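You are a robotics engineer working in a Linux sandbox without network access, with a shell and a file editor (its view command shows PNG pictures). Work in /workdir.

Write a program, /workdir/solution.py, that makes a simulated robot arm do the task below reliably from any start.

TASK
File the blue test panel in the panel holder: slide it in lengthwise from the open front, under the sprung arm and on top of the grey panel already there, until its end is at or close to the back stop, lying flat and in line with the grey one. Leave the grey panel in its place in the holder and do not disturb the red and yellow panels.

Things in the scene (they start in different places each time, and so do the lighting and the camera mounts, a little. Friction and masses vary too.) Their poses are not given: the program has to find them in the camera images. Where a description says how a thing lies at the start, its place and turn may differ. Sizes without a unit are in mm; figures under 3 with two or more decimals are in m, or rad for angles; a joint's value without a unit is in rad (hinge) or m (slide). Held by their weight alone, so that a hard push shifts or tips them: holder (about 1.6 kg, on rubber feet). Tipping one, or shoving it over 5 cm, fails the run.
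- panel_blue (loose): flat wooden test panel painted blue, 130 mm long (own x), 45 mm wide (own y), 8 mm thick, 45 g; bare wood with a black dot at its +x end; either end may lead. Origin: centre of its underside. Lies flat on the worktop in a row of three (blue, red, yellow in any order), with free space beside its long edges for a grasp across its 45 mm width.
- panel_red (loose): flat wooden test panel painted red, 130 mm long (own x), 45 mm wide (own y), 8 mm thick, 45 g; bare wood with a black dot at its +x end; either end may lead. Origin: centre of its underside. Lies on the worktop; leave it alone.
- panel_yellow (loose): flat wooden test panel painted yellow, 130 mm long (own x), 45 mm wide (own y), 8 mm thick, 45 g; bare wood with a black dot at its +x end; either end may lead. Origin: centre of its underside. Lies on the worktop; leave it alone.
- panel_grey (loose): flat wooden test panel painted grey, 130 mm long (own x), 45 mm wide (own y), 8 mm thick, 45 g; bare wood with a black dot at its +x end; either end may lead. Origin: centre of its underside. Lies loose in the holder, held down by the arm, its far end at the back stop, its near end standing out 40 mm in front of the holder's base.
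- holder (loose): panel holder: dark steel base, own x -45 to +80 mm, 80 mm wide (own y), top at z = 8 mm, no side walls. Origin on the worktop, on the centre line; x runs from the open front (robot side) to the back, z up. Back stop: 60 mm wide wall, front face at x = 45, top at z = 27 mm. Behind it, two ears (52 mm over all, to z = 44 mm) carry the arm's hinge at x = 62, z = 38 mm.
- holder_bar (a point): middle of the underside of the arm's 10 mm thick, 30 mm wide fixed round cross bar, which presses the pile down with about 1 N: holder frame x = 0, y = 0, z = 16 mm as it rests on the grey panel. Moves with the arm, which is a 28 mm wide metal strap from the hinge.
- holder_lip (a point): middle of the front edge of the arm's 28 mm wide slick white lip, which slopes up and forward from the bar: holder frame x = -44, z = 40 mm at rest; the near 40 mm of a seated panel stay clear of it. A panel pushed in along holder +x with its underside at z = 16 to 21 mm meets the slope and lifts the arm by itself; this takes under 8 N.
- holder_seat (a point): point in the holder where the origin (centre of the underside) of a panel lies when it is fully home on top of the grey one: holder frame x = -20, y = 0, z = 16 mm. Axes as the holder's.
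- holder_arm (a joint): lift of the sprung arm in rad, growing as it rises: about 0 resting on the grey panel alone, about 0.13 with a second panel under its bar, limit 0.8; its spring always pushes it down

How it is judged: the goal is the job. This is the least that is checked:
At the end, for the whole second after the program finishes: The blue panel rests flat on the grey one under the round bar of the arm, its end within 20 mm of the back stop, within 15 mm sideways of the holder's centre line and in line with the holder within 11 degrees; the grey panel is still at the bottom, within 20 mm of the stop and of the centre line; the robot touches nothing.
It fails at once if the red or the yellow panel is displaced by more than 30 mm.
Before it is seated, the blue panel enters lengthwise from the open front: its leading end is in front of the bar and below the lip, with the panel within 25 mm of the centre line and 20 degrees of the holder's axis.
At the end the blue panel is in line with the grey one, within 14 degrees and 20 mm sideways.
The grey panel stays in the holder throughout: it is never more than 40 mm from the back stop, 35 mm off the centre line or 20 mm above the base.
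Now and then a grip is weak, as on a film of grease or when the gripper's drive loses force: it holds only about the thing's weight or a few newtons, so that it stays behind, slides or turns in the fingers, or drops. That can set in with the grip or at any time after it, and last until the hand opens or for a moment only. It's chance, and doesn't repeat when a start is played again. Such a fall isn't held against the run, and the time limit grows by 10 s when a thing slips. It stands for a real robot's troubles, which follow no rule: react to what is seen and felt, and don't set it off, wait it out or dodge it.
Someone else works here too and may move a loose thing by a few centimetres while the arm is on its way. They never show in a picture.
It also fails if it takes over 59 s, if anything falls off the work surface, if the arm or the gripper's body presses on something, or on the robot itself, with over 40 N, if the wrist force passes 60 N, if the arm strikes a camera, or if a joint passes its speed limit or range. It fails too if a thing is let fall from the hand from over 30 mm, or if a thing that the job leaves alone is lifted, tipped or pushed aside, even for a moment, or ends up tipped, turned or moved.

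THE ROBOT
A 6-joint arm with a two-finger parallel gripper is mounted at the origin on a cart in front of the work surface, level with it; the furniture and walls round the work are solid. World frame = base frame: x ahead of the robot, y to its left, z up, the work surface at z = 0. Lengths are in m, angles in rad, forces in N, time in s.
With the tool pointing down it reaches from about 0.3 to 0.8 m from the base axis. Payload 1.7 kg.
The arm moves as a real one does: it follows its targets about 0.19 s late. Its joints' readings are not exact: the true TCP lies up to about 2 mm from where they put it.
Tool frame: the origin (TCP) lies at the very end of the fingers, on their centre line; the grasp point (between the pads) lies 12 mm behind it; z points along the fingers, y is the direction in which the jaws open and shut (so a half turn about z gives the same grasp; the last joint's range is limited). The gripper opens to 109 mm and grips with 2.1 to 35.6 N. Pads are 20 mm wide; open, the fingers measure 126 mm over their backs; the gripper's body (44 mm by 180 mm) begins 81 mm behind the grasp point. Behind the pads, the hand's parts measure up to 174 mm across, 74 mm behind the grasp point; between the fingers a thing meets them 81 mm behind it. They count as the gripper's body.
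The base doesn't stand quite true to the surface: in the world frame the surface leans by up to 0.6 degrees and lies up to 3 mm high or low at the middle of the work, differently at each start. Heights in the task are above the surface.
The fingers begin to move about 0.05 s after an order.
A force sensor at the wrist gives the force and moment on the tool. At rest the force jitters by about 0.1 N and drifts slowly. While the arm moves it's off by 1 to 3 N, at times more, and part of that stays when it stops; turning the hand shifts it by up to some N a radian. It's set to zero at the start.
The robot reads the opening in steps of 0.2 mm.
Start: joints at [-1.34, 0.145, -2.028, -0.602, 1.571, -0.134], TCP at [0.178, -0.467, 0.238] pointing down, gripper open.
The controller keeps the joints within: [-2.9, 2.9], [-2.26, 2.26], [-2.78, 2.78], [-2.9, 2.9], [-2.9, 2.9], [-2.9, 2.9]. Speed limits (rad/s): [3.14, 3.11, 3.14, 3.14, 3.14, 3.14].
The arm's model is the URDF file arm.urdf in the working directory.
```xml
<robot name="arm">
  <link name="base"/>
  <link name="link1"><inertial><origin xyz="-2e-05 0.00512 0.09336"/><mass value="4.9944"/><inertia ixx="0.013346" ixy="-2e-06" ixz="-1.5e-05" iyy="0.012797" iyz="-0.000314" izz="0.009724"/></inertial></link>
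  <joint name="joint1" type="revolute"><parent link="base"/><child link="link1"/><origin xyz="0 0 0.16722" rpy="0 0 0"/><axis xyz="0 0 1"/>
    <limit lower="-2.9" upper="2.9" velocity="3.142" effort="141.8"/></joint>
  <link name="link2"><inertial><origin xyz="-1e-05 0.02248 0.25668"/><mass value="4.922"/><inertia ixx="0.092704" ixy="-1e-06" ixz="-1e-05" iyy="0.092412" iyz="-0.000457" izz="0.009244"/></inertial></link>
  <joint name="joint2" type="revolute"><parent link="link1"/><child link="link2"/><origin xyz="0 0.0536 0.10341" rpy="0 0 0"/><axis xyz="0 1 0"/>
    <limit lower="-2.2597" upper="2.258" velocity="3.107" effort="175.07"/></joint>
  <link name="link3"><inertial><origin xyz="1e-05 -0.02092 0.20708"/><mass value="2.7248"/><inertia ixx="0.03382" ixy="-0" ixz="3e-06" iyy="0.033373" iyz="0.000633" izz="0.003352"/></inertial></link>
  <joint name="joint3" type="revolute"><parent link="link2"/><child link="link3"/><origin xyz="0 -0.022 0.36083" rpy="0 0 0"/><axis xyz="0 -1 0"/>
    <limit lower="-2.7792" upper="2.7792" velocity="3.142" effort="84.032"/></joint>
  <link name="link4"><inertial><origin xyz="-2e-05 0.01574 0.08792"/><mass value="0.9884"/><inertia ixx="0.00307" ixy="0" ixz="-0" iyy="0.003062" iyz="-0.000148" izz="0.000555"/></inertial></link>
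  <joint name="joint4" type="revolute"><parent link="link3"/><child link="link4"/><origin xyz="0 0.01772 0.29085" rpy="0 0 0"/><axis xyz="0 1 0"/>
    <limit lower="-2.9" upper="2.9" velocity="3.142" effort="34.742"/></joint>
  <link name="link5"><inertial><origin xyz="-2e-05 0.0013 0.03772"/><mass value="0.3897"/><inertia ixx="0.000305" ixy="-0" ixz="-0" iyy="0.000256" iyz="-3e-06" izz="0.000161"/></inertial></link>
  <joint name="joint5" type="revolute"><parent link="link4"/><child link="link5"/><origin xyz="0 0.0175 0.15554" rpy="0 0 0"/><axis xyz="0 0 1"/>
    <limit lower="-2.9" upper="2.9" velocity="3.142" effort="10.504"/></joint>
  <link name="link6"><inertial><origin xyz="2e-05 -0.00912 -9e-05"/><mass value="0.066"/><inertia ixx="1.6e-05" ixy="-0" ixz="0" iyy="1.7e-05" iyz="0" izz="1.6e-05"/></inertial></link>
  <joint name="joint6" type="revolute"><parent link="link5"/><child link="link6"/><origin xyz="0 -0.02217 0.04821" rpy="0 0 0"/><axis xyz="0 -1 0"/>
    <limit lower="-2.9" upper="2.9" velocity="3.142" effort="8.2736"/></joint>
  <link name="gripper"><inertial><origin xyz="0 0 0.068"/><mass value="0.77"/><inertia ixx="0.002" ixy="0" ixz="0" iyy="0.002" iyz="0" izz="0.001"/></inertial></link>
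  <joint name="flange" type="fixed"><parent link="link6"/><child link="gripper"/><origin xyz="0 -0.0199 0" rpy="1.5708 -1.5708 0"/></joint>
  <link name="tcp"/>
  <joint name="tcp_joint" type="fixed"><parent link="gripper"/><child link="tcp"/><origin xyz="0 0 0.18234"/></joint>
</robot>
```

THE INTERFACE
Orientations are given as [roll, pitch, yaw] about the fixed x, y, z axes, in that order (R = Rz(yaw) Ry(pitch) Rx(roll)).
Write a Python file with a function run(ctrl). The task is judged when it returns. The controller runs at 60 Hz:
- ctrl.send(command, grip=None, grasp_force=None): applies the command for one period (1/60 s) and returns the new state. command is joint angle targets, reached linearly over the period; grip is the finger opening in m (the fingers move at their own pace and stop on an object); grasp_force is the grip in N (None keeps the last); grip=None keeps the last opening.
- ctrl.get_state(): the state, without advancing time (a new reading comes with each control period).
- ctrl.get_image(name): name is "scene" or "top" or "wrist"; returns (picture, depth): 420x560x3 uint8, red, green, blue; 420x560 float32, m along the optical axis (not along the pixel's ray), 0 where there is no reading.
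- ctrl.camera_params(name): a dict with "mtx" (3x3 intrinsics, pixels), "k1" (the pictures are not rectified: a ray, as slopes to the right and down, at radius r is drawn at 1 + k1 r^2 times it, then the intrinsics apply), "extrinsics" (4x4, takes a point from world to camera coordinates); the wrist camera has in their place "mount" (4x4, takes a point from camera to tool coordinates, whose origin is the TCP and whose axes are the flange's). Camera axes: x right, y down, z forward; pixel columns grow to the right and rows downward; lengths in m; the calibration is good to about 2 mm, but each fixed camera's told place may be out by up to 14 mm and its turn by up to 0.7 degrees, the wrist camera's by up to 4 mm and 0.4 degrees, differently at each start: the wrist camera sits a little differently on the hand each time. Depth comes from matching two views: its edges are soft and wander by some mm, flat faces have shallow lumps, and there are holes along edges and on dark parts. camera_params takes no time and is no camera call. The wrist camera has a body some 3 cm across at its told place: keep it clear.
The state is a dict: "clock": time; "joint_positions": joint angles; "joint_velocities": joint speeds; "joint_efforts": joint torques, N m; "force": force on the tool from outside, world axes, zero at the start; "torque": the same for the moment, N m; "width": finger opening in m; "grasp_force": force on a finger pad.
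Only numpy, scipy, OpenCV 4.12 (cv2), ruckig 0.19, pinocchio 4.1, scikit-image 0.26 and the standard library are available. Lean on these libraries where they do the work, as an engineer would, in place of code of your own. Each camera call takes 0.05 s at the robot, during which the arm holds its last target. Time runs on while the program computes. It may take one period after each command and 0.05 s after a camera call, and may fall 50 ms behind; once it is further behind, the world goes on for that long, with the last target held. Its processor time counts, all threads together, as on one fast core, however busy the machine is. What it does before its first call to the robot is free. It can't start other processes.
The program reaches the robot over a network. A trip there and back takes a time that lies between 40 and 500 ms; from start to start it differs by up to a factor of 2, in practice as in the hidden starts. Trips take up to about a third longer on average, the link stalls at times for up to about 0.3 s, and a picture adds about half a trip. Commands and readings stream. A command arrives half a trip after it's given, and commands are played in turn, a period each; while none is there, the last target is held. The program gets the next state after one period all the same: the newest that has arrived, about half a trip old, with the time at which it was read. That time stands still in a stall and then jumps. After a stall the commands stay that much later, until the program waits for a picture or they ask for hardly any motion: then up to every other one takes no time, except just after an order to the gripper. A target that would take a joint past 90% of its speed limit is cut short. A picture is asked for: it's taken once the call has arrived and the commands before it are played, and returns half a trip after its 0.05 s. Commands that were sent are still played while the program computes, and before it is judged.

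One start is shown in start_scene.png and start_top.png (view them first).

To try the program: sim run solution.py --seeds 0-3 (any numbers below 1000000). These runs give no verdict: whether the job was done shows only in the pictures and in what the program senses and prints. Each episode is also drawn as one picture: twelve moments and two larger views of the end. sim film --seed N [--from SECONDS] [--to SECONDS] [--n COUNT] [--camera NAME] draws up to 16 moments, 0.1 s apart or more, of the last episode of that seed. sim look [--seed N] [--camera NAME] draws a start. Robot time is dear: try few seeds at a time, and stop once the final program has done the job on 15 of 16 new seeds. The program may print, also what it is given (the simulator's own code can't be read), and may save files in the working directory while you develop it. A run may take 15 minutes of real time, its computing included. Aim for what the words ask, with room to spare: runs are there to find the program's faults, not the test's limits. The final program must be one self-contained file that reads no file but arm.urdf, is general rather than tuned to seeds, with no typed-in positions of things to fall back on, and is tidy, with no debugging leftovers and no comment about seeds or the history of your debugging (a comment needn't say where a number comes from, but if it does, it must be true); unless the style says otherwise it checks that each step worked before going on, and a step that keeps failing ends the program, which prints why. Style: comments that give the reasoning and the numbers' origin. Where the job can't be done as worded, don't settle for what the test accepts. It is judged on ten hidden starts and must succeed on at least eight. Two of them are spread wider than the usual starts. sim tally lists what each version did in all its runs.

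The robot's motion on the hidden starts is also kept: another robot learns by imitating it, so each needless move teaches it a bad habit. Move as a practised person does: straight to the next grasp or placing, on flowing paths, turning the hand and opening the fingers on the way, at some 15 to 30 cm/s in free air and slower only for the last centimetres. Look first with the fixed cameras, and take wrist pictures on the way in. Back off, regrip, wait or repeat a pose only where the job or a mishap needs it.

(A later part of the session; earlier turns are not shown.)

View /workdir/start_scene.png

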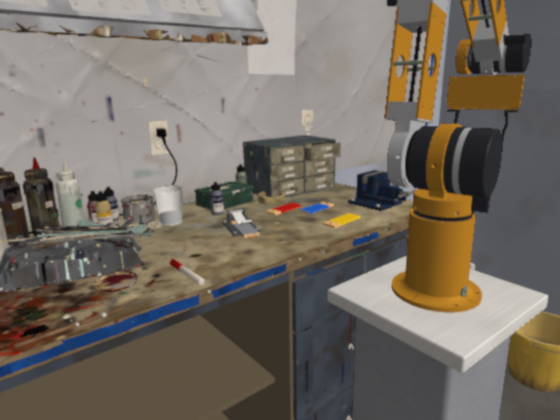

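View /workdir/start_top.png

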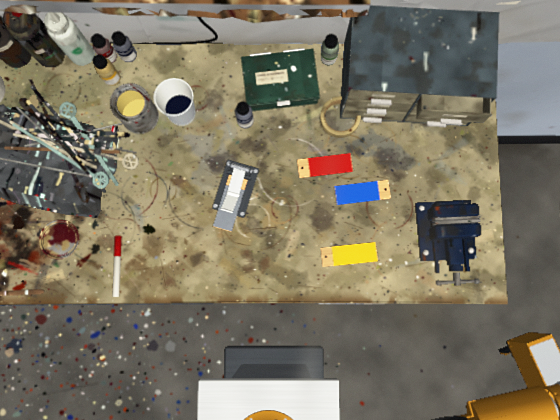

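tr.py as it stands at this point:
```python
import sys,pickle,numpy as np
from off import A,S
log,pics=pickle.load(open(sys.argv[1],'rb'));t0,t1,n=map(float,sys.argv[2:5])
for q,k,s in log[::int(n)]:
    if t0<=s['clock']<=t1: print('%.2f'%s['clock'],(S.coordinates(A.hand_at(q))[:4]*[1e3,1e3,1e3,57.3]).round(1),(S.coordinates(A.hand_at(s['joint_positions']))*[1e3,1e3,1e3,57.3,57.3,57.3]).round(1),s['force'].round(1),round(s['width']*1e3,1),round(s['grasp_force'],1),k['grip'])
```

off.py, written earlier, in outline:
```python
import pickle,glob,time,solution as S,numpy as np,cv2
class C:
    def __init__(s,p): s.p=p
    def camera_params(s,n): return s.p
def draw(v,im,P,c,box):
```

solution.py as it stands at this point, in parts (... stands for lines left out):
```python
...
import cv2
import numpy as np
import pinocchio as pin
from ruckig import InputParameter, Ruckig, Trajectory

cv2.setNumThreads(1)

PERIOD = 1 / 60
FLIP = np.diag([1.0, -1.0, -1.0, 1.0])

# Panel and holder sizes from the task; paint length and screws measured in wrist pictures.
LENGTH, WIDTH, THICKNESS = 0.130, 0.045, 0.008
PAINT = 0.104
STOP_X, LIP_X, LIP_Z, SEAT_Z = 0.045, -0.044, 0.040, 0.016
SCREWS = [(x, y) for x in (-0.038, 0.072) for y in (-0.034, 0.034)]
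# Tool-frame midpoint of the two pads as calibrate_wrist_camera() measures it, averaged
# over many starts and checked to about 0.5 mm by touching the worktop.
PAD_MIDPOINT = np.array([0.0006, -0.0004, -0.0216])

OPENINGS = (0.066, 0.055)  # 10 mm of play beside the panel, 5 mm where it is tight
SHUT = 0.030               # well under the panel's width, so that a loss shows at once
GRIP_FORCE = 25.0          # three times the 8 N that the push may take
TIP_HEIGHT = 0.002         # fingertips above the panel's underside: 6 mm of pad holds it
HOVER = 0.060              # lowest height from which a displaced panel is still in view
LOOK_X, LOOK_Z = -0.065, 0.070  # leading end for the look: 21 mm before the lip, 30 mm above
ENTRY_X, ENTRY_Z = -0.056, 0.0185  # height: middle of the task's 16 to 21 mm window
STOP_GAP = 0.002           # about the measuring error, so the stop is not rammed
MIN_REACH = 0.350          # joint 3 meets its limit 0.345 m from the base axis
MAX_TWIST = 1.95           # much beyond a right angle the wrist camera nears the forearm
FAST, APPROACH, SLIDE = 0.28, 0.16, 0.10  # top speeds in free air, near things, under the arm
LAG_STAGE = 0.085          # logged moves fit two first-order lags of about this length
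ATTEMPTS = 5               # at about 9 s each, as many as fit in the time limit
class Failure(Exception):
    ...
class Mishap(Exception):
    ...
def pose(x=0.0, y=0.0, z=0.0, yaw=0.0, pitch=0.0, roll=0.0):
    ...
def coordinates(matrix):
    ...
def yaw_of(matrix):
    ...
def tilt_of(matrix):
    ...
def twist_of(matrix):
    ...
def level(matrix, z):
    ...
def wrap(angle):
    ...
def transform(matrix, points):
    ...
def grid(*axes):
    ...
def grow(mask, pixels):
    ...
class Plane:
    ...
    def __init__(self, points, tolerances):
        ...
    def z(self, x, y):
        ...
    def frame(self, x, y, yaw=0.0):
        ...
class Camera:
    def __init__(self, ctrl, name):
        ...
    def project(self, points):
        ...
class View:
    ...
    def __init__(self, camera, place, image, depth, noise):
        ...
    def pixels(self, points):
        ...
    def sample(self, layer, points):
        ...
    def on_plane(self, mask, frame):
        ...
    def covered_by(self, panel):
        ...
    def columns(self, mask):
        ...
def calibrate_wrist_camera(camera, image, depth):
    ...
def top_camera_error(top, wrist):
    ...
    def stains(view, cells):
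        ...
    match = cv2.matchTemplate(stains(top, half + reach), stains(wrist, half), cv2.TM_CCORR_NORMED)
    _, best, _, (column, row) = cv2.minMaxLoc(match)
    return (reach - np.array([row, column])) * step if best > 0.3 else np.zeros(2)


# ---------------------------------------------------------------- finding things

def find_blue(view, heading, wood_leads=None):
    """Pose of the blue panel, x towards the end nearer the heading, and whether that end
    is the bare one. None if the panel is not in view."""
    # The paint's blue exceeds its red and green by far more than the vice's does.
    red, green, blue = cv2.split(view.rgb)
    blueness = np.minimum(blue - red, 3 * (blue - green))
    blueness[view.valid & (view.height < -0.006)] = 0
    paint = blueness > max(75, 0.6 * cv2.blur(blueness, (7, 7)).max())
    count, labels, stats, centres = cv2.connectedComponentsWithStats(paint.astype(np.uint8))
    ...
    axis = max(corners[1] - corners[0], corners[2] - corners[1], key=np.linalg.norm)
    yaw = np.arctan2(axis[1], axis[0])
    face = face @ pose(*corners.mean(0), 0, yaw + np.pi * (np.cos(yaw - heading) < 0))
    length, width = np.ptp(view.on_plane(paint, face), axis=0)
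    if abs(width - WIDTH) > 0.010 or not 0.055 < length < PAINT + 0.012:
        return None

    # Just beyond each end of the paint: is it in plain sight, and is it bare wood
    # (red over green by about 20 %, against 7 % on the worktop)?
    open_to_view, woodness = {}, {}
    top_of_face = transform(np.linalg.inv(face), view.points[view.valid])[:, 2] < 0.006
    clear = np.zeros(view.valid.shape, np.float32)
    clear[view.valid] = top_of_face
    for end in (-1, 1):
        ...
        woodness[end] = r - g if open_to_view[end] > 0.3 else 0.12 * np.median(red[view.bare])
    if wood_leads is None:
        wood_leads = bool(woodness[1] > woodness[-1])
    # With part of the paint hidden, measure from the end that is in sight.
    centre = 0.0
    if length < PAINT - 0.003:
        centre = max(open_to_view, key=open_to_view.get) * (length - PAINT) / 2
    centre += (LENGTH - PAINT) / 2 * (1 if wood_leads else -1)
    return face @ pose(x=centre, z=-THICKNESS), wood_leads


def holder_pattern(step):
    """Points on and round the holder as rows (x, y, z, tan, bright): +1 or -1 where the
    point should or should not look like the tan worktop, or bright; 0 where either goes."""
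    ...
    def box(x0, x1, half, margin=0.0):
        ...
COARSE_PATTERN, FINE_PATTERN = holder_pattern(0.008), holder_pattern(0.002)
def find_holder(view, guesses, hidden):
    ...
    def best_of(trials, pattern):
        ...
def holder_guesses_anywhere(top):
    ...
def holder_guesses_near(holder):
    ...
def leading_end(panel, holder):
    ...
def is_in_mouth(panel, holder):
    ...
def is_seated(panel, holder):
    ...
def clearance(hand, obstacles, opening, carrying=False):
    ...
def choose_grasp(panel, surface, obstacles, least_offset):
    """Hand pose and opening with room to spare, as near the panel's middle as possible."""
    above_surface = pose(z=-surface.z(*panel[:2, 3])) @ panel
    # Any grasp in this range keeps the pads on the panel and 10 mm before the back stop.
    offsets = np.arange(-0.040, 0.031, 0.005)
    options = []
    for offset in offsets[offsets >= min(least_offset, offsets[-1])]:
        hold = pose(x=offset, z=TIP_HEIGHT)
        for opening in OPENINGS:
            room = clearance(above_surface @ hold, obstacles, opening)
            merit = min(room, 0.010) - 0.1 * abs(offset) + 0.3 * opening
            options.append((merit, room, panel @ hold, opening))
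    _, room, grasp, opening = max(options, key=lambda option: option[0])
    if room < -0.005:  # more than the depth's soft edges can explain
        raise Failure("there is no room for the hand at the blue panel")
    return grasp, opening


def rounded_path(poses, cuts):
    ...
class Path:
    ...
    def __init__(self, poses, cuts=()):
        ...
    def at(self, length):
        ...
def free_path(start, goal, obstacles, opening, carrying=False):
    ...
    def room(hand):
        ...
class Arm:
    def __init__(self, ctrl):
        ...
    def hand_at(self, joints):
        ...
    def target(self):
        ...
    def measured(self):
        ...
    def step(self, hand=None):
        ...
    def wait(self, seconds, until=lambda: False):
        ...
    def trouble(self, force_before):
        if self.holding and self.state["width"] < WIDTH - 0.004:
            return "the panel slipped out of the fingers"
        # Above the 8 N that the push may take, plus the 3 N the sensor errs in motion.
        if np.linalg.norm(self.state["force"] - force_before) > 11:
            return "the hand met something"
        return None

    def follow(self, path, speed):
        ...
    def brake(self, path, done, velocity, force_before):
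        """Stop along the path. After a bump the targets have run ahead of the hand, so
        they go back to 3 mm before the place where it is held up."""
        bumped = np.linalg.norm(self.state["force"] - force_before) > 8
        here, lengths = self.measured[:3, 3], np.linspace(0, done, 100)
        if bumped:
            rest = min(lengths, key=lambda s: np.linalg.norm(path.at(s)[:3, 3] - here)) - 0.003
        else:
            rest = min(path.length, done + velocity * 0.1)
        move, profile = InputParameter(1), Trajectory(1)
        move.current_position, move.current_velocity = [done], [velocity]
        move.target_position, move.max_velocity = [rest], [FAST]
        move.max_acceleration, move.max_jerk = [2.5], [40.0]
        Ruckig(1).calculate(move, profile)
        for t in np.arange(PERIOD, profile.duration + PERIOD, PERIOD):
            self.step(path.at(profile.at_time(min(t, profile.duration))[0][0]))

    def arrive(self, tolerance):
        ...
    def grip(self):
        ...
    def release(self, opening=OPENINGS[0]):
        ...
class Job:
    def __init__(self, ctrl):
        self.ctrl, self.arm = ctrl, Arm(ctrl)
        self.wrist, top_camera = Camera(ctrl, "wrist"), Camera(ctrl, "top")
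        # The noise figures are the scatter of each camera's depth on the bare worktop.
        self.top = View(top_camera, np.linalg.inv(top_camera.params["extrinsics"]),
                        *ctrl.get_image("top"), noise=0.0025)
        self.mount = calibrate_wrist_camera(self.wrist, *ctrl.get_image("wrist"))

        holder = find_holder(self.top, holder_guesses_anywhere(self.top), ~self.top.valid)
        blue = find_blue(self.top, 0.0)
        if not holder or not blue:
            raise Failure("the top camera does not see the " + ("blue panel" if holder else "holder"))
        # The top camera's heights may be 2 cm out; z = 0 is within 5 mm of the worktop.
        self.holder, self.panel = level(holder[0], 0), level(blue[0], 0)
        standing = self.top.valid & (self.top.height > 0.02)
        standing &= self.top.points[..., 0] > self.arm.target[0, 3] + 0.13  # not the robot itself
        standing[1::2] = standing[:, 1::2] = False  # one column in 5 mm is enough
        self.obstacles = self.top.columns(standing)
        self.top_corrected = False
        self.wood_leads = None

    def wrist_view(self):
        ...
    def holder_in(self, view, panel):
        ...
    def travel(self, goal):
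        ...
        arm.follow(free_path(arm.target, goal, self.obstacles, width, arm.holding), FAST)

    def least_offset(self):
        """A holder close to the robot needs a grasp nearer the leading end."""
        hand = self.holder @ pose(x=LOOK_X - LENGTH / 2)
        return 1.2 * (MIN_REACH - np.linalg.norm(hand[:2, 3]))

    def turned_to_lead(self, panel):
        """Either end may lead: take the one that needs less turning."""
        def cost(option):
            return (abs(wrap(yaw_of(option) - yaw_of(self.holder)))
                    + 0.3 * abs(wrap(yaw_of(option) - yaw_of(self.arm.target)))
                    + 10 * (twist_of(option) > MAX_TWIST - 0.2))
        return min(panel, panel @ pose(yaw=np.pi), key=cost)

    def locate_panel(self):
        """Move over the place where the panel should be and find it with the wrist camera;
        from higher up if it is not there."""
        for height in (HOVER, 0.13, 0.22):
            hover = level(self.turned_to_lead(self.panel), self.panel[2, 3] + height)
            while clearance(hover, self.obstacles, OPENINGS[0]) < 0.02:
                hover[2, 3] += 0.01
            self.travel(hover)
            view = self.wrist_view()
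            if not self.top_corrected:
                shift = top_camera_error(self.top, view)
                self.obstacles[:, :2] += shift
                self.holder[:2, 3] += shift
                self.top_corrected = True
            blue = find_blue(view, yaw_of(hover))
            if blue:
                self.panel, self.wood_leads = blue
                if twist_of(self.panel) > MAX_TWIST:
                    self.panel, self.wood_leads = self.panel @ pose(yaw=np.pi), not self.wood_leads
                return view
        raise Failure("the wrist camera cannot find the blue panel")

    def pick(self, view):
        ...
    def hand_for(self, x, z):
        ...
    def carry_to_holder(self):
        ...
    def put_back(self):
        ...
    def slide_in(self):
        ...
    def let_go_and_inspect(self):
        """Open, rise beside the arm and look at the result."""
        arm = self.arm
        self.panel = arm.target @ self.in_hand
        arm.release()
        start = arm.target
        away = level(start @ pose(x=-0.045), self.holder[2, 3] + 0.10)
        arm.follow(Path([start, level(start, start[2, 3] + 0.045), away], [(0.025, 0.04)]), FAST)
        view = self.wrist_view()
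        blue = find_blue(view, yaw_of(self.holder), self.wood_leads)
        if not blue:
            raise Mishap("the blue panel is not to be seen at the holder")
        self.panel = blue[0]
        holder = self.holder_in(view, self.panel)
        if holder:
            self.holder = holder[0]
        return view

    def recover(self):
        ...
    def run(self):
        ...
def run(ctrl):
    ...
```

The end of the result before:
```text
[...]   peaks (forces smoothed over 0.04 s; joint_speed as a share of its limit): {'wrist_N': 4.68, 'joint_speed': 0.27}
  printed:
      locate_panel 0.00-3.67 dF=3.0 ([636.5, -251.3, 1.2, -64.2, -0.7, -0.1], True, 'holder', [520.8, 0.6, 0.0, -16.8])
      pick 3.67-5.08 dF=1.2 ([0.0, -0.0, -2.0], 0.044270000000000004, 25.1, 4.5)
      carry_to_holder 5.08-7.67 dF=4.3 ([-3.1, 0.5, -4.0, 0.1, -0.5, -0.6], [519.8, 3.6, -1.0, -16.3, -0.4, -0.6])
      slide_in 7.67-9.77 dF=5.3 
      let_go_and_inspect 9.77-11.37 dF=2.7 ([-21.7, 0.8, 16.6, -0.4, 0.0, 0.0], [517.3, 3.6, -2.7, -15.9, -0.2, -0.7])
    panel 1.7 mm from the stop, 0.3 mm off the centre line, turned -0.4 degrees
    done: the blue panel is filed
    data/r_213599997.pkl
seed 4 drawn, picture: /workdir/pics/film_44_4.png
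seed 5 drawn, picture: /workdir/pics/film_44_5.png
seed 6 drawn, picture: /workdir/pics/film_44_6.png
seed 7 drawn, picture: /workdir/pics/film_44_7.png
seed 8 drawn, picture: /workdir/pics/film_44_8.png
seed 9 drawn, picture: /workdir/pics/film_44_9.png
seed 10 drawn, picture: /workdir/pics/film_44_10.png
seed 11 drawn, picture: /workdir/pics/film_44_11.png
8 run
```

```bash
cd /workdir; sed -i '1a np.set_printoptions(suppress=True,linewidth=200)' tr.py; python tr.py data/r_213592902.pkl 4.8 6.8 3; echo;python tr.py data/r_213592902.pkl 8.7 10.0 3; echo; python tr.py data/r_213590971.pkl 4.9 6.0 3; sim film --seed 4 --from 8.8 --to 10.3 --camera wrist
```

```text
4.83 [562.4 -66.5   5.6 -49.2] [561.3 -64.7   8.5 -49.1   0.3  -0.5] [ 0.5 -0.2  0.3] 65.9 0.0 0.03
4.88 [562.4 -66.5   5.6 -49.2] [561.5 -64.7   7.1 -49.1   0.2  -0.5] [0.5 0.3 0.2] 65.9 0.0 0.03
4.92 [562.4 -66.5   5.6 -49.2] [561.9 -64.9   6.6 -49.1   0.2  -0.4] [ 0.4  0.3 -0.1] 64.2 0.0 0.03
4.97 [562.4 -66.5   5.6 -49.2] [562.2 -65.3   6.5 -49.1   0.1  -0.4] [-0.1  0.1 -0.1] 58.5 0.0 0.03
5.01 [562.4 -66.5   5.6 -49.2] [562.5 -65.6   6.6 -49.1   0.1  -0.4] [ 0.   0.2 -0.1] 52.6 0.0 0.03
5.06 [562.4 -66.5   5.6 -49.2] [562.7 -65.9   6.7 -49.2   0.   -0.3] [ 0.1  0.3 -0.2] 45.2 0.0 0.03
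5.09 [562.4 -66.5   5.7 -49.2] [562.8 -66.1   6.7 -49.2   0.   -0.3] [-0.   0.2 -0.2] 44.5 25.0 0.03
5.17 [562.4 -66.5   6.  -49.2] [562.9 -66.3   6.7 -49.2  -0.   -0.3] [0.  0.4 1.1] 44.5 25.0 0.03
5.22 [562.4 -66.5   7.  -49.2] [563.  -66.4   6.6 -49.2  -0.   -0.3] [-0.1  0.6  2.2] 44.5 25.0 0.03
5.28 [562.4 -66.5   9.2 -49.2] [563.  -66.5   6.6 -49.2  -0.   -0.3] [ 0.3 -0.   0.3] 44.7 14.0 0.03
5.33 [562.4 -66.5  13.  -49.2] [562.9 -66.5   6.4 -49.2  -0.   -0.3] [0.3 0.1 0.2] 45.0 2.5 0.03
5.38 [562.4 -66.5  18.6 -49.2] [562.8 -66.5   6.1 -49.2  -0.   -0.3] [0.1 0.2 0.2] 45.0 1.2 0.03
5.42 [562.4 -66.5  25.9 -49.2] [562.7 -66.6   6.  -49.2   0.   -0.3] [0.4 0.3 0.1] 45.0 1.1 0.03
5.47 [562.2 -66.   34.9 -49.2] [562.7 -66.6   6.  -49.2   0.   -0.3] [ 0.4  0.1 -0.2] 45.0 1.1 0.03
5.53 [561.3 -63.1  45.1 -48.8] [562.7 -66.6   6.  -49.2   0.   -0.3] [ 0.3  0.2 -0.1] 45.0 1.1 0.03
5.57 [559.2 -56.6  55.  -48.2] [562.7 -66.6   6.  -49.2   0.   -0.3] [0.3 0.2 0. ] 45.0 1.1 0.03
5.62 [556.  -46.9  62.6 -47.1] [562.9 -66.7   6.7 -49.2  -0.   -0.3] [ 0.4  0.1 -0.2] 45.0 1.1 0.03
5.67 [552.2 -35.2  67.6 -45.9] [562.9 -66.8   8.6 -49.2   0.   -0.3] [ 0.4 -0.3 -0.5] 45.0 1.1 0.03
5.71 [548.2 -22.8  70.4 -44.5] [563.1 -66.9  11.8 -49.2   0.   -0.3] [ 0.4 -0.2 -0.1] 42.6 0.0 0.03
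5.75 [544.1 -10.2  71.7 -43.2] [563.4 -67.   16.4 -49.2  -0.   -0.3] [ 0.9 -0.2 -0.1] 35.3 0.0 0.03
5.79 [540.6   0.4  72.  -42. ] [563.6 -67.   22.3 -49.2  -0.1  -0.3] [ 0.3 -0.3  0.5] 32.1 0.0 0.03
5.88 [538.9   5.8  72.  -41.5] [563.2 -66.2  36.4 -49.   -0.2  -0.2] [-0.1 -1.7 -0.6] 30.4 0.0 0.03
5.92 [538.6   6.7  72.  -41.4] [562.3 -62.9  45.5 -48.7  -0.3  -0.1] [-0.  -2.1 -0.3] 30.2 0.0 0.03
5.97 [538.6   6.7  72.  -41.4] [560.8 -56.7  54.1 -48.   -0.5   0.1] [ 1.3 -2.  -0. ] 30.0 0.0 0.066
6.03 [538.6   6.7  72.  -41.4] [558.6 -48.1  61.3 -47.1  -0.6   0.2] [ 0.4 -1.4  0.8] 30.0 0.0 0.066
6.07 [538.6   6.7  72.  -41.4] [556.2 -39.7  65.9 -46.2  -0.6   0.2] [ 0.8 -0.3  0.3] 30.0 0.0 0.066
6.11 [538.6   6.7  72.  -41.4] [553.6 -30.6  69.1 -45.2  -0.6   0.3] [-0.   0.3  0.2] 30.0 0.0 0.066
6.14 [538.6   6.7  72.  -41.4] [551.2 -23.5  70.8 -44.5  -0.6   0.3] [ 0.4  0.6 -0.9] 30.0 0.0 0.066
6.22 [538.6   6.7  72.  -41.4] [546.1 -10.1  72.2 -43.1  -0.4   0.2] [0.7 1.2 0.1] 30.6 0.0 0.066
6.27 [538.6   6.7  72.  -41.4] [543.4  -4.1  72.  -42.5  -0.2   0.1] [-0.4  0.2 -0.2] 35.3 0.0 0.066
6.33 [538.6   6.7  72.  -41.4] [541.2   0.3  71.5 -42.   -0.1  -0. ] [-0.4  0.4 -0.3] 43.3 0.0 0.066
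6.38 [538.6   6.7  72.  -41.4] [540.    2.5  71.1 -41.8   0.   -0.1] [ 0.1  0.1 -0.2] 50.7 0.0 0.066
6.42 [538.6   6.6  72.  -41.4] [539.2   3.7  70.8 -41.7   0.1  -0.1] [ 0.1 -0.  -0.6] 58.5 0.0 0.066
6.47 [538.9   5.9  72.  -41.4] [538.8   4.4  70.7 -41.6   0.1  -0.1] [ 0.  -0.3 -0.4] 62.9 0.0 0.066
6.52 [539.4   4.3  72.1 -41.6] [538.4   4.9  70.7 -41.5   0.2  -0.1] [ 0.3  0.1 -0. ] 65.0 0.0 0.066
6.57 [540.4   1.4  72.3 -41.9] [538.2   5.3  70.7 -41.5   0.2  -0.1] [0.3 0.  0. ] 65.5 0.0 0.066
6.62 [541.9  -3.1  72.6 -42.4] [538.1   5.7  70.9 -41.5   0.2  -0.1] [ 0.3 -0.1  0.1] 65.9 0.0 0.066
6.67 [543.9  -8.9  72.9 -43. ] [538.2   5.9  71.1 -41.4   0.1  -0.1] [ 0.3 -0.3  0.1] 65.9 0.0 0.066
6.72 [546.3 -15.8  73.3 -43.7] [538.3   6.   71.4 -41.4   0.1  -0.1] [ 0.2 -0.2 -0.1] 65.9 0.0 0.066
6.78 [548.8 -23.2  73.8 -44.5] [538.4   6.   71.5 -41.4   0.1  -0.1] [ 0.2 -0.1 -0.1] 65.9 0.0 0.066

8.70 [563.4 -67.1   6.1 -49. ] [562.5 -66.8   7.  -49.    0.2  -0.5] [ 0.3 -0.1 -0.3] 65.9 0.0 0.03
8.75 [563.4 -67.1   6.1 -49. ] [563.  -66.9   6.9 -49.    0.1  -0.4] [ 0.2  0.  -0.3] 65.4 0.0 0.03
8.81 [563.4 -67.1   6.1 -49. ] [563.4 -67.    7.1 -49.    0.   -0.3] [ 0.1 -0.2  0.1] 59.7 0.0 0.03
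8.86 [563.4 -67.1   6.1 -49. ] [563.7 -67.1   7.2 -49.   -0.   -0.3] [ 0.1 -0.3  0. ] 52.6 0.0 0.03
8.91 [563.4 -67.1   6.1 -49. ] [563.7 -67.2   7.1 -49.   -0.   -0.3] [-0.3 -0.1  0.4] 45.2 0.5 0.03
8.96 [563.4 -67.1   6.2 -49. ] [563.8 -67.2   7.1 -49.   -0.1  -0.3] [-0.3 -0.1  1.8] 44.5 25.0 0.03
9.00 [563.4 -67.1   6.7 -49. ] [563.9 -67.2   7.1 -49.   -0.1  -0.3] [-0.6 -0.1  2.5] 44.5 25.0 0.03
9.05 [563.4 -67.1   8.1 -49. ] [563.9 -67.2   7.1 -49.   -0.1  -0.3] [-1.2  0.2  3.7] 44.5 25.0 0.03
9.11 [563.4 -67.1  10.8 -49. ] [564.  -67.2   7.1 -49.   -0.1  -0.3] [ 0.6 -0.3  1.4] 44.5 25.0 0.03
9.16 [563.4 -67.1  15.1 -49. ] [563.8 -67.2   6.9 -49.   -0.1  -0.3] [ 0.2 -0.2  0.7] 44.8 4.4 0.03
9.21 [563.4 -67.1  21.3 -49. ] [563.8 -67.2   6.8 -49.   -0.1  -0.3] [ 0.  -0.1  0.3] 45.0 1.7 0.03
9.26 [563.4 -67.1  29.1 -49. ] [563.8 -67.2   6.8 -49.   -0.1  -0.3] [ 0.1 -0.1  0.3] 45.0 1.5 0.03
9.29 [563.  -65.8  38.6 -48.9] [563.8 -67.2   6.8 -49.   -0.1  -0.3] [ 0.2 -0.1 -0.3] 45.0 1.4 0.03
9.36 [561.6 -61.7  49.  -48.5] [563.7 -67.2   8.1 -49.   -0.   -0.3] [ 0.4 -0.1 -0.4] 45.0 1.4 0.03
9.41 [559.1 -54.   58.1 -47.6] [563.7 -67.2  11.1 -49.    0.   -0.4] [ 0.1  0.4 -0.9] 44.1 0.0 0.03
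9.44 [555.6 -43.5  64.7 -46.5] [564.1 -67.3  14.5 -49.    0.   -0.3] [ 0.8  0.4 -0.5] 37.0 0.0 0.03
9.49 [552.4 -33.7  68.2 -45.5] [564.6 -67.4  21.3 -49.   -0.1  -0.3] [ 0.7  0.1 -0.4] 32.5 0.0 0.03
9.56 [550.8 -28.7  69.4 -45. ] [564.5 -67.2  32.2 -49.   -0.2  -0.2] [ 0.7 -1.3  0.5] 30.6 0.0 0.03
9.61 [550.5 -27.9  69.6 -44.9] [563.9 -65.4  41.3 -48.9  -0.3  -0.1] [ 0.9 -1.6 -0.2] 30.2 0.0 0.03
9.65 [550.5 -27.9  69.6 -44.9] [563.  -61.8  48.7 -48.5  -0.4  -0. ] [ 0.3 -1.7  0.8] 30.0 0.0 0.066
9.71 [550.5 -27.9  69.6 -44.9] [561.2 -54.5  57.8 -47.7  -0.5   0.1] [ 0.3 -0.4  2.3] 30.0 0.0 0.066
9.76 [550.5 -27.9  69.6 -44.9] [559.4 -47.6  63.6 -47.   -0.6   0.2] [-0.5 -0.1  1.3] 30.0 0.0 0.066
9.81 [550.5 -27.9  69.6 -44.9] [557.6 -41.5  67.3 -46.4  -0.6   0.3] [ 0.6 -0.3  0.9] 31.2 0.0 0.066
9.85 [550.5 -27.9  69.6 -44.9] [556.  -37.6  68.8 -45.9  -0.5   0.2] [-0.2 -0.5  0.8] 35.3 0.0 0.066
9.90 [550.5 -27.9  69.6 -44.9] [554.3 -34.3  69.3 -45.6  -0.4   0.1] [-1.1 -0.1  0.5] 42.0 0.0 0.066
9.96 [550.5 -27.9  69.6 -44.9] [552.7 -31.9  69.  -45.3  -0.2   0.1] [-0.2 -0.6  0.2] 50.7 0.0 0.066
9.99 [550.6 -28.   69.6 -44.9] [552.1 -31.   68.8 -45.2  -0.1   0. ] [-0.  -0.2  0.4] 56.1 0.0 0.066

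4.91 [ 428.4 -201.     2.8   -4.1] [ 428.5 -200.6    3.7   -4.1   -0.1    0.1] [-0.5  0.   0.1] 55.1 0.0 0.03
4.94 [ 428.4 -201.     2.8   -4.1] [ 428.7 -200.7    3.7   -4.1   -0.1    0.1] [-0.6  0.2  0.2] 50.2 0.0 0.03
4.99 [ 428.4 -201.     2.8   -4.1] [ 428.8 -200.8    3.8   -4.1   -0.2    0.1] [-0.7  0.4  0.9] 44.5 25.0 0.03
5.07 [ 428.4 -201.     2.9   -4.1] [ 429.  -200.9    3.8   -4.1   -0.2    0.1] [-1.   0.3  2. ] 44.5 25.0 0.03
5.12 [ 428.4 -201.     3.4   -4.1] [ 429.  -200.9    3.7   -4.1   -0.2    0. ] [-1.1  0.6  3.3] 44.5 25.0 0.03
5.17 [ 428.4 -201.     4.8   -4.1] [ 429.1 -200.9    3.7   -4.1   -0.2    0. ] [-1.3  0.6  4.2] 44.5 25.0 0.03
5.22 [ 428.4 -201.     7.5   -4.1] [ 429.  -200.9    3.6   -4.1   -0.2    0. ] [-0.5  0.1  0.2] 44.8 7.9 0.03
5.27 [ 428.4 -201.    11.8   -4.1] [ 428.9 -200.8    3.3   -4.1   -0.2    0.1] [-0.2 -0.   0.5] 45.0 2.8 0.03
5.31 [ 428.4 -201.    18.    -4.1] [ 428.9 -200.8    3.2   -4.1   -0.2    0.1] [-0.5 -0.1  0.1] 45.0 2.5 0.03
5.36 [ 428.4 -201.    25.8   -4.1] [ 428.8 -200.8    3.1   -4.1   -0.1    0.1] [-0.5  0.   0.2] 45.0 2.4 0.03
5.41 [ 428.3 -200.3   35.4   -4.1] [ 428.8 -200.8    3.1   -4.1   -0.1    0.1] [-0.4  0.1  0.1] 45.0 2.4 0.03
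5.46 [ 427.7 -196.9   46.1   -4.2] [ 428.8 -200.8    3.1   -4.1   -0.1    0.1] [-0.4  0.   0.2] 45.0 2.4 0.03
5.51 [ 426.3 -189.5   56.2   -4.3] [ 428.9 -200.8    3.5   -4.1   -0.2    0.1] [-0.3  0.2  0.3] 45.0 2.4 0.03
5.53 [ 424.3 -178.6   63.7   -4.5] [ 428.8 -200.8    3.9   -4.1   -0.1    0.1] [-0.7  0.3 -0.2] 45.0 2.4 0.03
5.58 [ 421.9 -165.7   68.4   -4.7] [ 428.8 -200.7    5.8   -4.1   -0.     0.1] [-0.4  0.7 -1.5] 44.8 2.4 0.03
5.62 [ 419.4 -152.2   70.9   -4.9] [ 429.  -200.9    8.3   -4.1   -0.     0.1] [-0.5  0.3 -1.1] 41.6 0.0 0.03
5.66 [ 416.9 -138.5   71.9   -5.1] [ 429.5 -201.2   12.7   -4.1   -0.1    0.1] [-0.3  0.  -1.5] 34.8 0.0 0.03
5.75 [ 414.8 -127.    72.    -5.3] [ 429.7 -201.3   25.7   -4.1   -0.1    0.1] [-0.7 -0.3 -0.4] 30.8 0.0 0.03
5.79 [ 413.7 -121.2   72.    -5.4] [ 429.4 -200.4   33.1   -4.2   -0.2    0.1] [-0.9 -0.9 -0.3] 30.2 0.0 0.03
5.83 [ 413.6 -120.2   72.    -5.4] [ 429.1 -197.8   41.1   -4.4   -0.3    0. ] [-1.3 -1.8  0.5] 30.2 0.0 0.03
5.92 [ 413.6 -120.2   72.    -5.4] [ 428.2 -186.9   56.2   -4.7   -0.5   -0.1] [-0.9 -0.9 -0.2] 30.0 0.0 0.066
5.96 [ 413.6 -120.2   72.    -5.4] [ 427.2 -178.8   62.1   -4.8   -0.7   -0.2] [-1.1 -1.   0.2] 30.0 0.0 0.066
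picture: /workdir/pics/part_0_4.png
```

```bash
cd /workdir; cat > an.py <<'E'
import pickle,numpy as np
from off import A,S
for f,t,p in (('213518836',2.6,(474,-99)),('213517912',2.3,(450,-105)),('213595771',2.8,(476,-98)),('213595629',2.6,(521,-222))):
    log,pics=pickle.load(open(f'data/r_{f}.pkl','rb'));s=min((l[2] for l in log),key=lambda s:abs(s['clock']-t));x=A.hand_at(s['joint_positions'])[:3,3]*1e3;print(x.round(),np.linalg.norm(x-[*p,0]).round(),pics[2][3]['clock'])
E
python an.py; python tr.py data/r_213592902.pkl 15.6 16.9 2 | cut -d']' -f1,3-
python - <<'E'
s=open('solution.py').read()
def R(a,b):
    global s
    assert s.count(a)==1,a; s=s.replace(a,b)
R('''def find_blue(view, heading, wood_leads=None):
    """Pose of the blue panel, x towards the end nearer the heading, and whether that end
    is the bare one. None if the panel is not in view."""''','''def find_blue(view, heading, wood_leads):
    """Pose of the blue panel, x towards the end nearer the heading, and whether that end
    is the bare one (wood_leads is the belief so far). None if it is not well in view."""''')
a=s.index("    # Just beyond each end of the paint");b=s.index("    centre += (LENGTH")
s=s[:a]+'''    # Just beyond each end of the paint: does anything hide it, and is it bare wood? Red
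    # exceeds green by 0.2 to 0.4 of the worktop's red on the wood, by about 0.05 elsewhere.
    above_face = cv2.transform(view.points, np.linalg.inv(face)[2:3])
    unhidden = view.valid & (above_face < 0.003 + 4 * view.noise)
    in_sight, wooden = {}, {}
    for end in (-1, 1):
        beyond = grid(end * (length / 2 + np.linspace(0.003, 0.012, 4)),
                      np.linspace(-0.018, 0.018, 9), [0])
        beyond = transform(face, beyond)[None]
        in_sight[end] = view.sample(unhidden, beyond).mean()
        excess = np.median(view.sample(red - green, beyond)) / np.median(red[view.bare])
        wooden[end] = np.clip((excess - 0.13) / 0.08, -1, 1) * (in_sight[end] > 0.6)
        if DEBUG: print('    end',end,round(float(excess),2),round(float(in_sight[end]),2),round(float(length),4),round(float(width),4))
    wood_leads = bool(wooden[1] - wooden[-1] + (0.3 if wood_leads else -0.3) > 0)
    centre = 0.0
    if length < PAINT - 0.003:  # part of the paint is hidden: measure from the end in sight
        end = max(in_sight, key=in_sight.get)
        if in_sight[end] < 0.6:
            return None
        centre = end * (length - PAINT) / 2
'''+s[b:]
R("PERIOD = 1 / 60","DEBUG = False\nPERIOD = 1 / 60")
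R("find_blue(self.top, 0.0)","find_blue(self.top, 0.0, False)")
R("        self.wood_leads = None\n","        self.wood_leads = blue[1]\n")
a=s.index("    def turned_to_lead");b=s.index("    def locate_panel")
s=s[:a]+'''    def swap_ends(self):
        self.panel, self.wood_leads = self.panel @ pose(yaw=np.pi), not self.wood_leads

    def choose_leading_end(self):
        """Either end may lead: take the one that needs less turning."""
        def cost(panel):
            return (abs(wrap(yaw_of(panel) - yaw_of(self.holder)))
                    + 0.3 * abs(wrap(yaw_of(panel) - yaw_of(self.arm.target)))
                    + 10 * (twist_of(panel) > MAX_TWIST - 0.2))
        if cost(self.panel @ pose(yaw=np.pi)) < cost(self.panel):
            self.swap_ends()

'''+s[b:]
R('''        for height in (HOVER, 0.13, 0.22):
            hover = level(self.turned_to_lead(self.panel), self.panel[2, 3] + height)''','''        self.choose_leading_end()
        for height in (HOVER, 0.13, 0.22):
            hover = level(self.panel, self.panel[2, 3] + height)''')
R("find_blue(view, yaw_of(hover))","find_blue(view, yaw_of(hover), self.wood_leads)")
R("                    self.panel, self.wood_leads = self.panel @ pose(yaw=np.pi), not self.wood_leads\n","                    self.swap_ends()\n")
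R("        self.panel = blue[0]\n","        self.panel, self.wood_leads = blue\n")
a=s.index("    options = []\n");b=s.index("    _, room, grasp, opening")
s=s[:a]+'''    # A panel that has fallen askew or onto something may need the fingertips higher.
    lifts = [0, 0.0015, 0.003] if above_surface[2, 3] > 0.002 else [0]
    options = []
    for offset, lift, opening in grid(offsets[offsets >= min(least_offset, offsets[-1])],
                                      lifts, OPENINGS):
        hold = pose(x=offset, z=TIP_HEIGHT + lift)
        room = clearance(above_surface @ hold, obstacles, opening)
        tips = grid([-0.010, 0.010], [-opening / 2 - 0.009, opening / 2 + 0.009], [0])
        lowest = transform(above_surface @ hold, tips)[:, 2].min()
        if lowest < 0.001:
            room = min(room, lowest - 0.002)
        merit = min(room, 0.010) - 0.1 * abs(offset) - 0.9 * lift + 0.3 * opening
        options.append((merit, room, panel @ hold, opening))
'''+s[b:]
R("if room < -0.005:","if room < -0.003:")
R('''        # Above the 8 N that the push may take, plus the 3 N the sensor errs in motion.
        if np.linalg.norm(self.state["force"] - force_before) > 11:''','''        if np.linalg.norm(self.state["force"] - force_before) > BUMP:''')
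R("force_before) > 8\n","force_before) > BUMP\n")
R("TIP_HEIGHT = 0.002 ","BUMP = 14.0                # the push's 8 N plus twice the force sensor's error in motion\nTIP_HEIGHT = 0.002 ")
open('solution.py','w').write(s)
E
cat > an2.py <<'E'
import pickle,glob,numpy as np
from off import *
S.DEBUG=True
for f in sorted(glob.glob('data/r_2135*.pkl'))[:12]:
    log,pics=pickle.load(open(f,'rb'));print(f)
    p=pics[0];v=S.View(S.Camera(C(p[2]),''),np.linalg.inv(p[2]['extrinsics']),*p[1],.0025);S.find_blue(v,0,False)
    w=S.Camera(C(pics[1][2]),'');M=S.calibrate_wrist_camera(w,*pics[1][1])
    for p in pics[2:]:
        H=A.hand_at(p[3]['joint_positions']);v=S.View(w,H@S.FLIP@M,*p[1],.0007);S.find_blue(v,S.yaw_of(H),False)
E
python an2.py | sed 's/    end//' | awk '/data/{printf "\n";next}{printf "%s %s%s",$2,$3,($1==1?" L"$4" W"$5" | ":", ")}'
```

```text
[ 375. -211.  120.] 192.0 3.5583
[ 297. -332.  167.] 321.0 3.75
[ 375. -234.  120.] 208.0 3.6167
[ 416. -295.  123.] 177.0 3.5583
15.62 [481.7 246.6  23.7 -14. ] [-0.1 -0.2 -0.5] 44.5 25.0 0.03
15.65 [484.9 245.8  23.6 -14. ] [ 0.1  0.1 -0.7] 44.5 25.0 0.03
15.69 [488.2 245.   23.6 -14. ] [-0.7 -0.2 -0.2] 44.5 25.0 0.03
15.72 [491.4 244.2  23.5 -14. ] [ 0.1 -0.7 -0.5] 44.5 25.0 0.03
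15.75 [494.6 243.4  23.5 -14. ] [-0.7 -0.4 -0.9] 44.5 25.0 0.03
15.78 [497.9 242.6  23.4 -14. ] [-0.  -0.3 -0.8] 44.5 25.0 0.03
15.82 [501.1 241.8  23.4 -14. ] [-0.6  0.2 -1.4] 44.5 25.0 0.03
15.86 [504.3 241.   23.3 -14. ] [ 0.5 -1.  -1. ] 44.5 25.0 0.03
15.89 [507.6 240.2  23.3 -14. ] [ 0.3 -1.  -0.8] 44.5 25.0 0.03
15.93 [510.8 239.4  23.2 -14. ] [ 0.8 -0.7 -0.1] 44.5 25.0 0.03
15.96 [514.1 238.6  23.2 -14. ] [ 0.7 -0.2 -1. ] 44.5 25.0 0.03
15.98 [517.3 237.8  23.1 -14. ] [ 0.1 -0.7 -0.8] 44.5 25.0 0.03
15.98 [520.5 237.   23.1 -14. ] [ 0.1 -0.7 -0.8] 44.5 25.0 0.03
15.98 [523.8 236.3  23.  -14. ] [ 0.1 -0.7 -0.8] 44.5 25.0 0.03
16.07 [527.  235.5  23.  -14. ] [-0.4 -0.9 -0.5] 44.5 25.0 0.03
16.12 [530.2 234.7  22.9 -14. ] [-0.1  0.2 -2.1] 44.5 25.0 0.03
16.12 [533.5 233.9  22.9 -14. ] [-0.5 -0.  -2.5] 44.5 25.0 0.03
16.16 [536.7 233.1  22.8 -14. ] [-0.6  0.1 -2.1] 44.5 25.0 0.03
16.22 [540.  232.3  22.8 -14. ] [-1.6  0.3 -1.5] 44.5 25.0 0.03
16.23 [543.2 231.5  22.7 -14. ] [-2.4  0.3 -0.9] 44.5 25.0 0.03
16.29 [546.4 230.7  22.7 -14. ] [-3.3  0.2 -0.8] 44.5 25.0 0.03
16.32 [549.5 230.   22.7 -14. ] [-2.5  0.5  0.3] 44.5 25.0 0.03
16.36 [552.2 229.3  22.6 -14. ] [-1.   0.5 -1.6] 44.5 25.0 0.03
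16.38 [554.6 228.7  22.6 -14. ] [-1.   0.5 -1.5] 44.5 25.0 0.03
16.42 [556.5 228.3  22.6 -14. ] [-0.6  0.5 -1.3] 44.5 25.0 0.03
16.45 [557.7 227.9  22.5 -14. ] [-0.4  0.3 -1.3] 44.5 25.0 0.03
16.49 [558.5 227.8  22.5 -14. ] [-1.  -0.6 -1.1] 44.5 25.0 0.03
16.51 [558.9 227.7  22.5 -14. ] [-0.5  0.1 -1.4] 44.5 25.0 0.03
16.54 [559.  227.6  22.5 -14. ] [-0.4 -1.  -1.2] 44.5 25.0 0.03
16.59 [559.  227.6  22.5 -14. ] [-0.4 -1.6 -0.9] 44.5 25.0 0.03
16.62 [559.  227.6  22.5 -14. ] [ 0.6 -0.9 -0.3] 44.5 25.0 0.03
16.66 [559.  227.6  22.5 -14. ] [-0.2 -0.4 -0.5] 44.5 25.0 0.03
16.69 [559.  227.6  22.5 -14. ] [-0.1 -0.3  0.1] 44.5 25.0 0.03
16.73 [559.  227.6  22.5 -14. ] [-0.6 -0.1 -0.3] 44.5 25.0 0.03
16.76 [559.  227.6  22.5 -14. ] [-0.3  0.2  0.7] 44.5 25.0 0.03
16.79 [559.  227.6  22.5 -14. ] [-1.1  0.2  1.5] 44.5 25.0 0.03
16.82 [559.  227.6  22.5 -14. ] [-1.2  0.2  1.8] 44.5 25.0 0.066
16.86 [559.  227.6  22.5 -14. ] [-0.9  0.4  1.7] 44.5 25.0 0.066
16.89 [559.  227.6  22.5 -14. ] [-1.2  0.1  1.7] 44.5 25.0 0.066

0.1 1.0, 0.14 1.0 L0.101 W0.0445 | 0.06 1.0, 0.2 1.0 L0.1013 W0.0449 | 0.15 0.0, 0.21 1.0 L0.0854 W0.0447 | 0.06 1.0, -0.03 0.33 L0.102 W0.0446 | 
0.15 1.0, 0.04 1.0 L0.1009 W0.0448 | 0.25 1.0, 0.03 1.0 L0.1023 W0.0445 | 0.2 0.68, -0.07 1.0 L0.1019 W0.0447 | 0.2 1.0, -0.1 0.31 L0.1019 W0.0446 | 
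0.23 1.0, 0.04 1.0 L0.1007 W0.0445 | 0.3 1.0, 0.0 1.0 L0.1021 W0.0445 | 0.32 0.8, -0.07 1.0 L0.1018 W0.0446 | 0.34 1.0, -0.02 0.33 L0.1014 W0.0446 | 
0.13 1.0, 0.06 1.0 L0.1016 W0.0447 | 0.25 1.0, 0.04 1.0 L0.1012 W0.0442 | 0.23 0.78, -0.11 1.0 L0.1014 W0.0442 | 0.25 1.0, -0.07 0.24 L0.1002 W0.0444 | 
0.26 1.0, 0.06 1.0 L0.1019 W0.0452 | 0.23 1.0, 0.05 1.0 L0.1026 W0.0446 | 0.21 0.75, -0.06 1.0 L0.1021 W0.0449 | 0.22 1.0, -0.01 0.23 L0.1023 W0.0451 | 
0.05 0.93, 0.23 1.0 L0.1016 W0.0457 | 0.01 0.69, 0.17 1.0 L0.1024 W0.0448 | 0.14 0.0, 0.16 1.0 L0.0783 W0.0449 | 0.02 1.0, -0.07 0.24 L0.1021 W0.0452 | 
0.07 1.0, 0.3 1.0 L0.1023 W0.0462 | 0.05 1.0, 0.28 1.0 L0.1018 W0.0441 | 0.05 1.0, 0.29 1.0 L0.1021 W0.0447 | 0.15 0.0, 0.27 1.0 L0.0872 W0.0449 | 0.06 1.0, -0.04 0.3 L0.1013 W0.0449 | 
0.25 1.0, 0.03 1.0 L0.1021 W0.0454 | 0.17 1.0, 0.01 1.0 L0.1025 W0.045 | 0.17 1.0, 0.01 1.0 L0.1025 W0.045 | 0.17 1.0, 0.01 1.0 L0.1025 W0.0451 | 0.14 0.21, -0.07 1.0 L0.102 W0.045 | 0.21 1.0, -0.01 0.32 L0.1017 W0.045 | 
0.32 1.0, 0.05 1.0 L0.1008 W0.0452 | 0.29 0.76, 0.03 1.0 L0.1015 W0.0446 | 0.28 0.74, -0.06 1.0 L0.1022 W0.0445 | 0.26 1.0, -0.01 0.27 L0.1016 W0.0448 | 
0.05 1.0, 0.23 1.0 L0.1016 W0.0451 | -0.0 0.78, 0.24 1.0 L0.1016 W0.0449 | 0.16 0.0, 0.21 1.0 L0.088 W0.0448 | -0.0 1.0, -0.08 0.27 L0.1016 W0.0449 | 
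0.14 1.0, 0.08 1.0 L0.1011 W0.0458 | 0.27 1.0, 0.07 1.0 L0.1021 W0.0444 | 0.28 0.65, -0.08 1.0 L0.1021 W0.0446 | 0.29 1.0, -0.06 0.26 L0.1013 W0.0448 | 
0.1 1.0, 0.19 1.0 L0.1 W0.0449 | 0.07 1.0, 0.17 1.0 L0.1019 W0.0447 | 0.23 0.0, 0.22 1.0 L0.0883 W0.045 | 0.09 1.0, 0.0 0.3 L0.1017 W0.045 |
```

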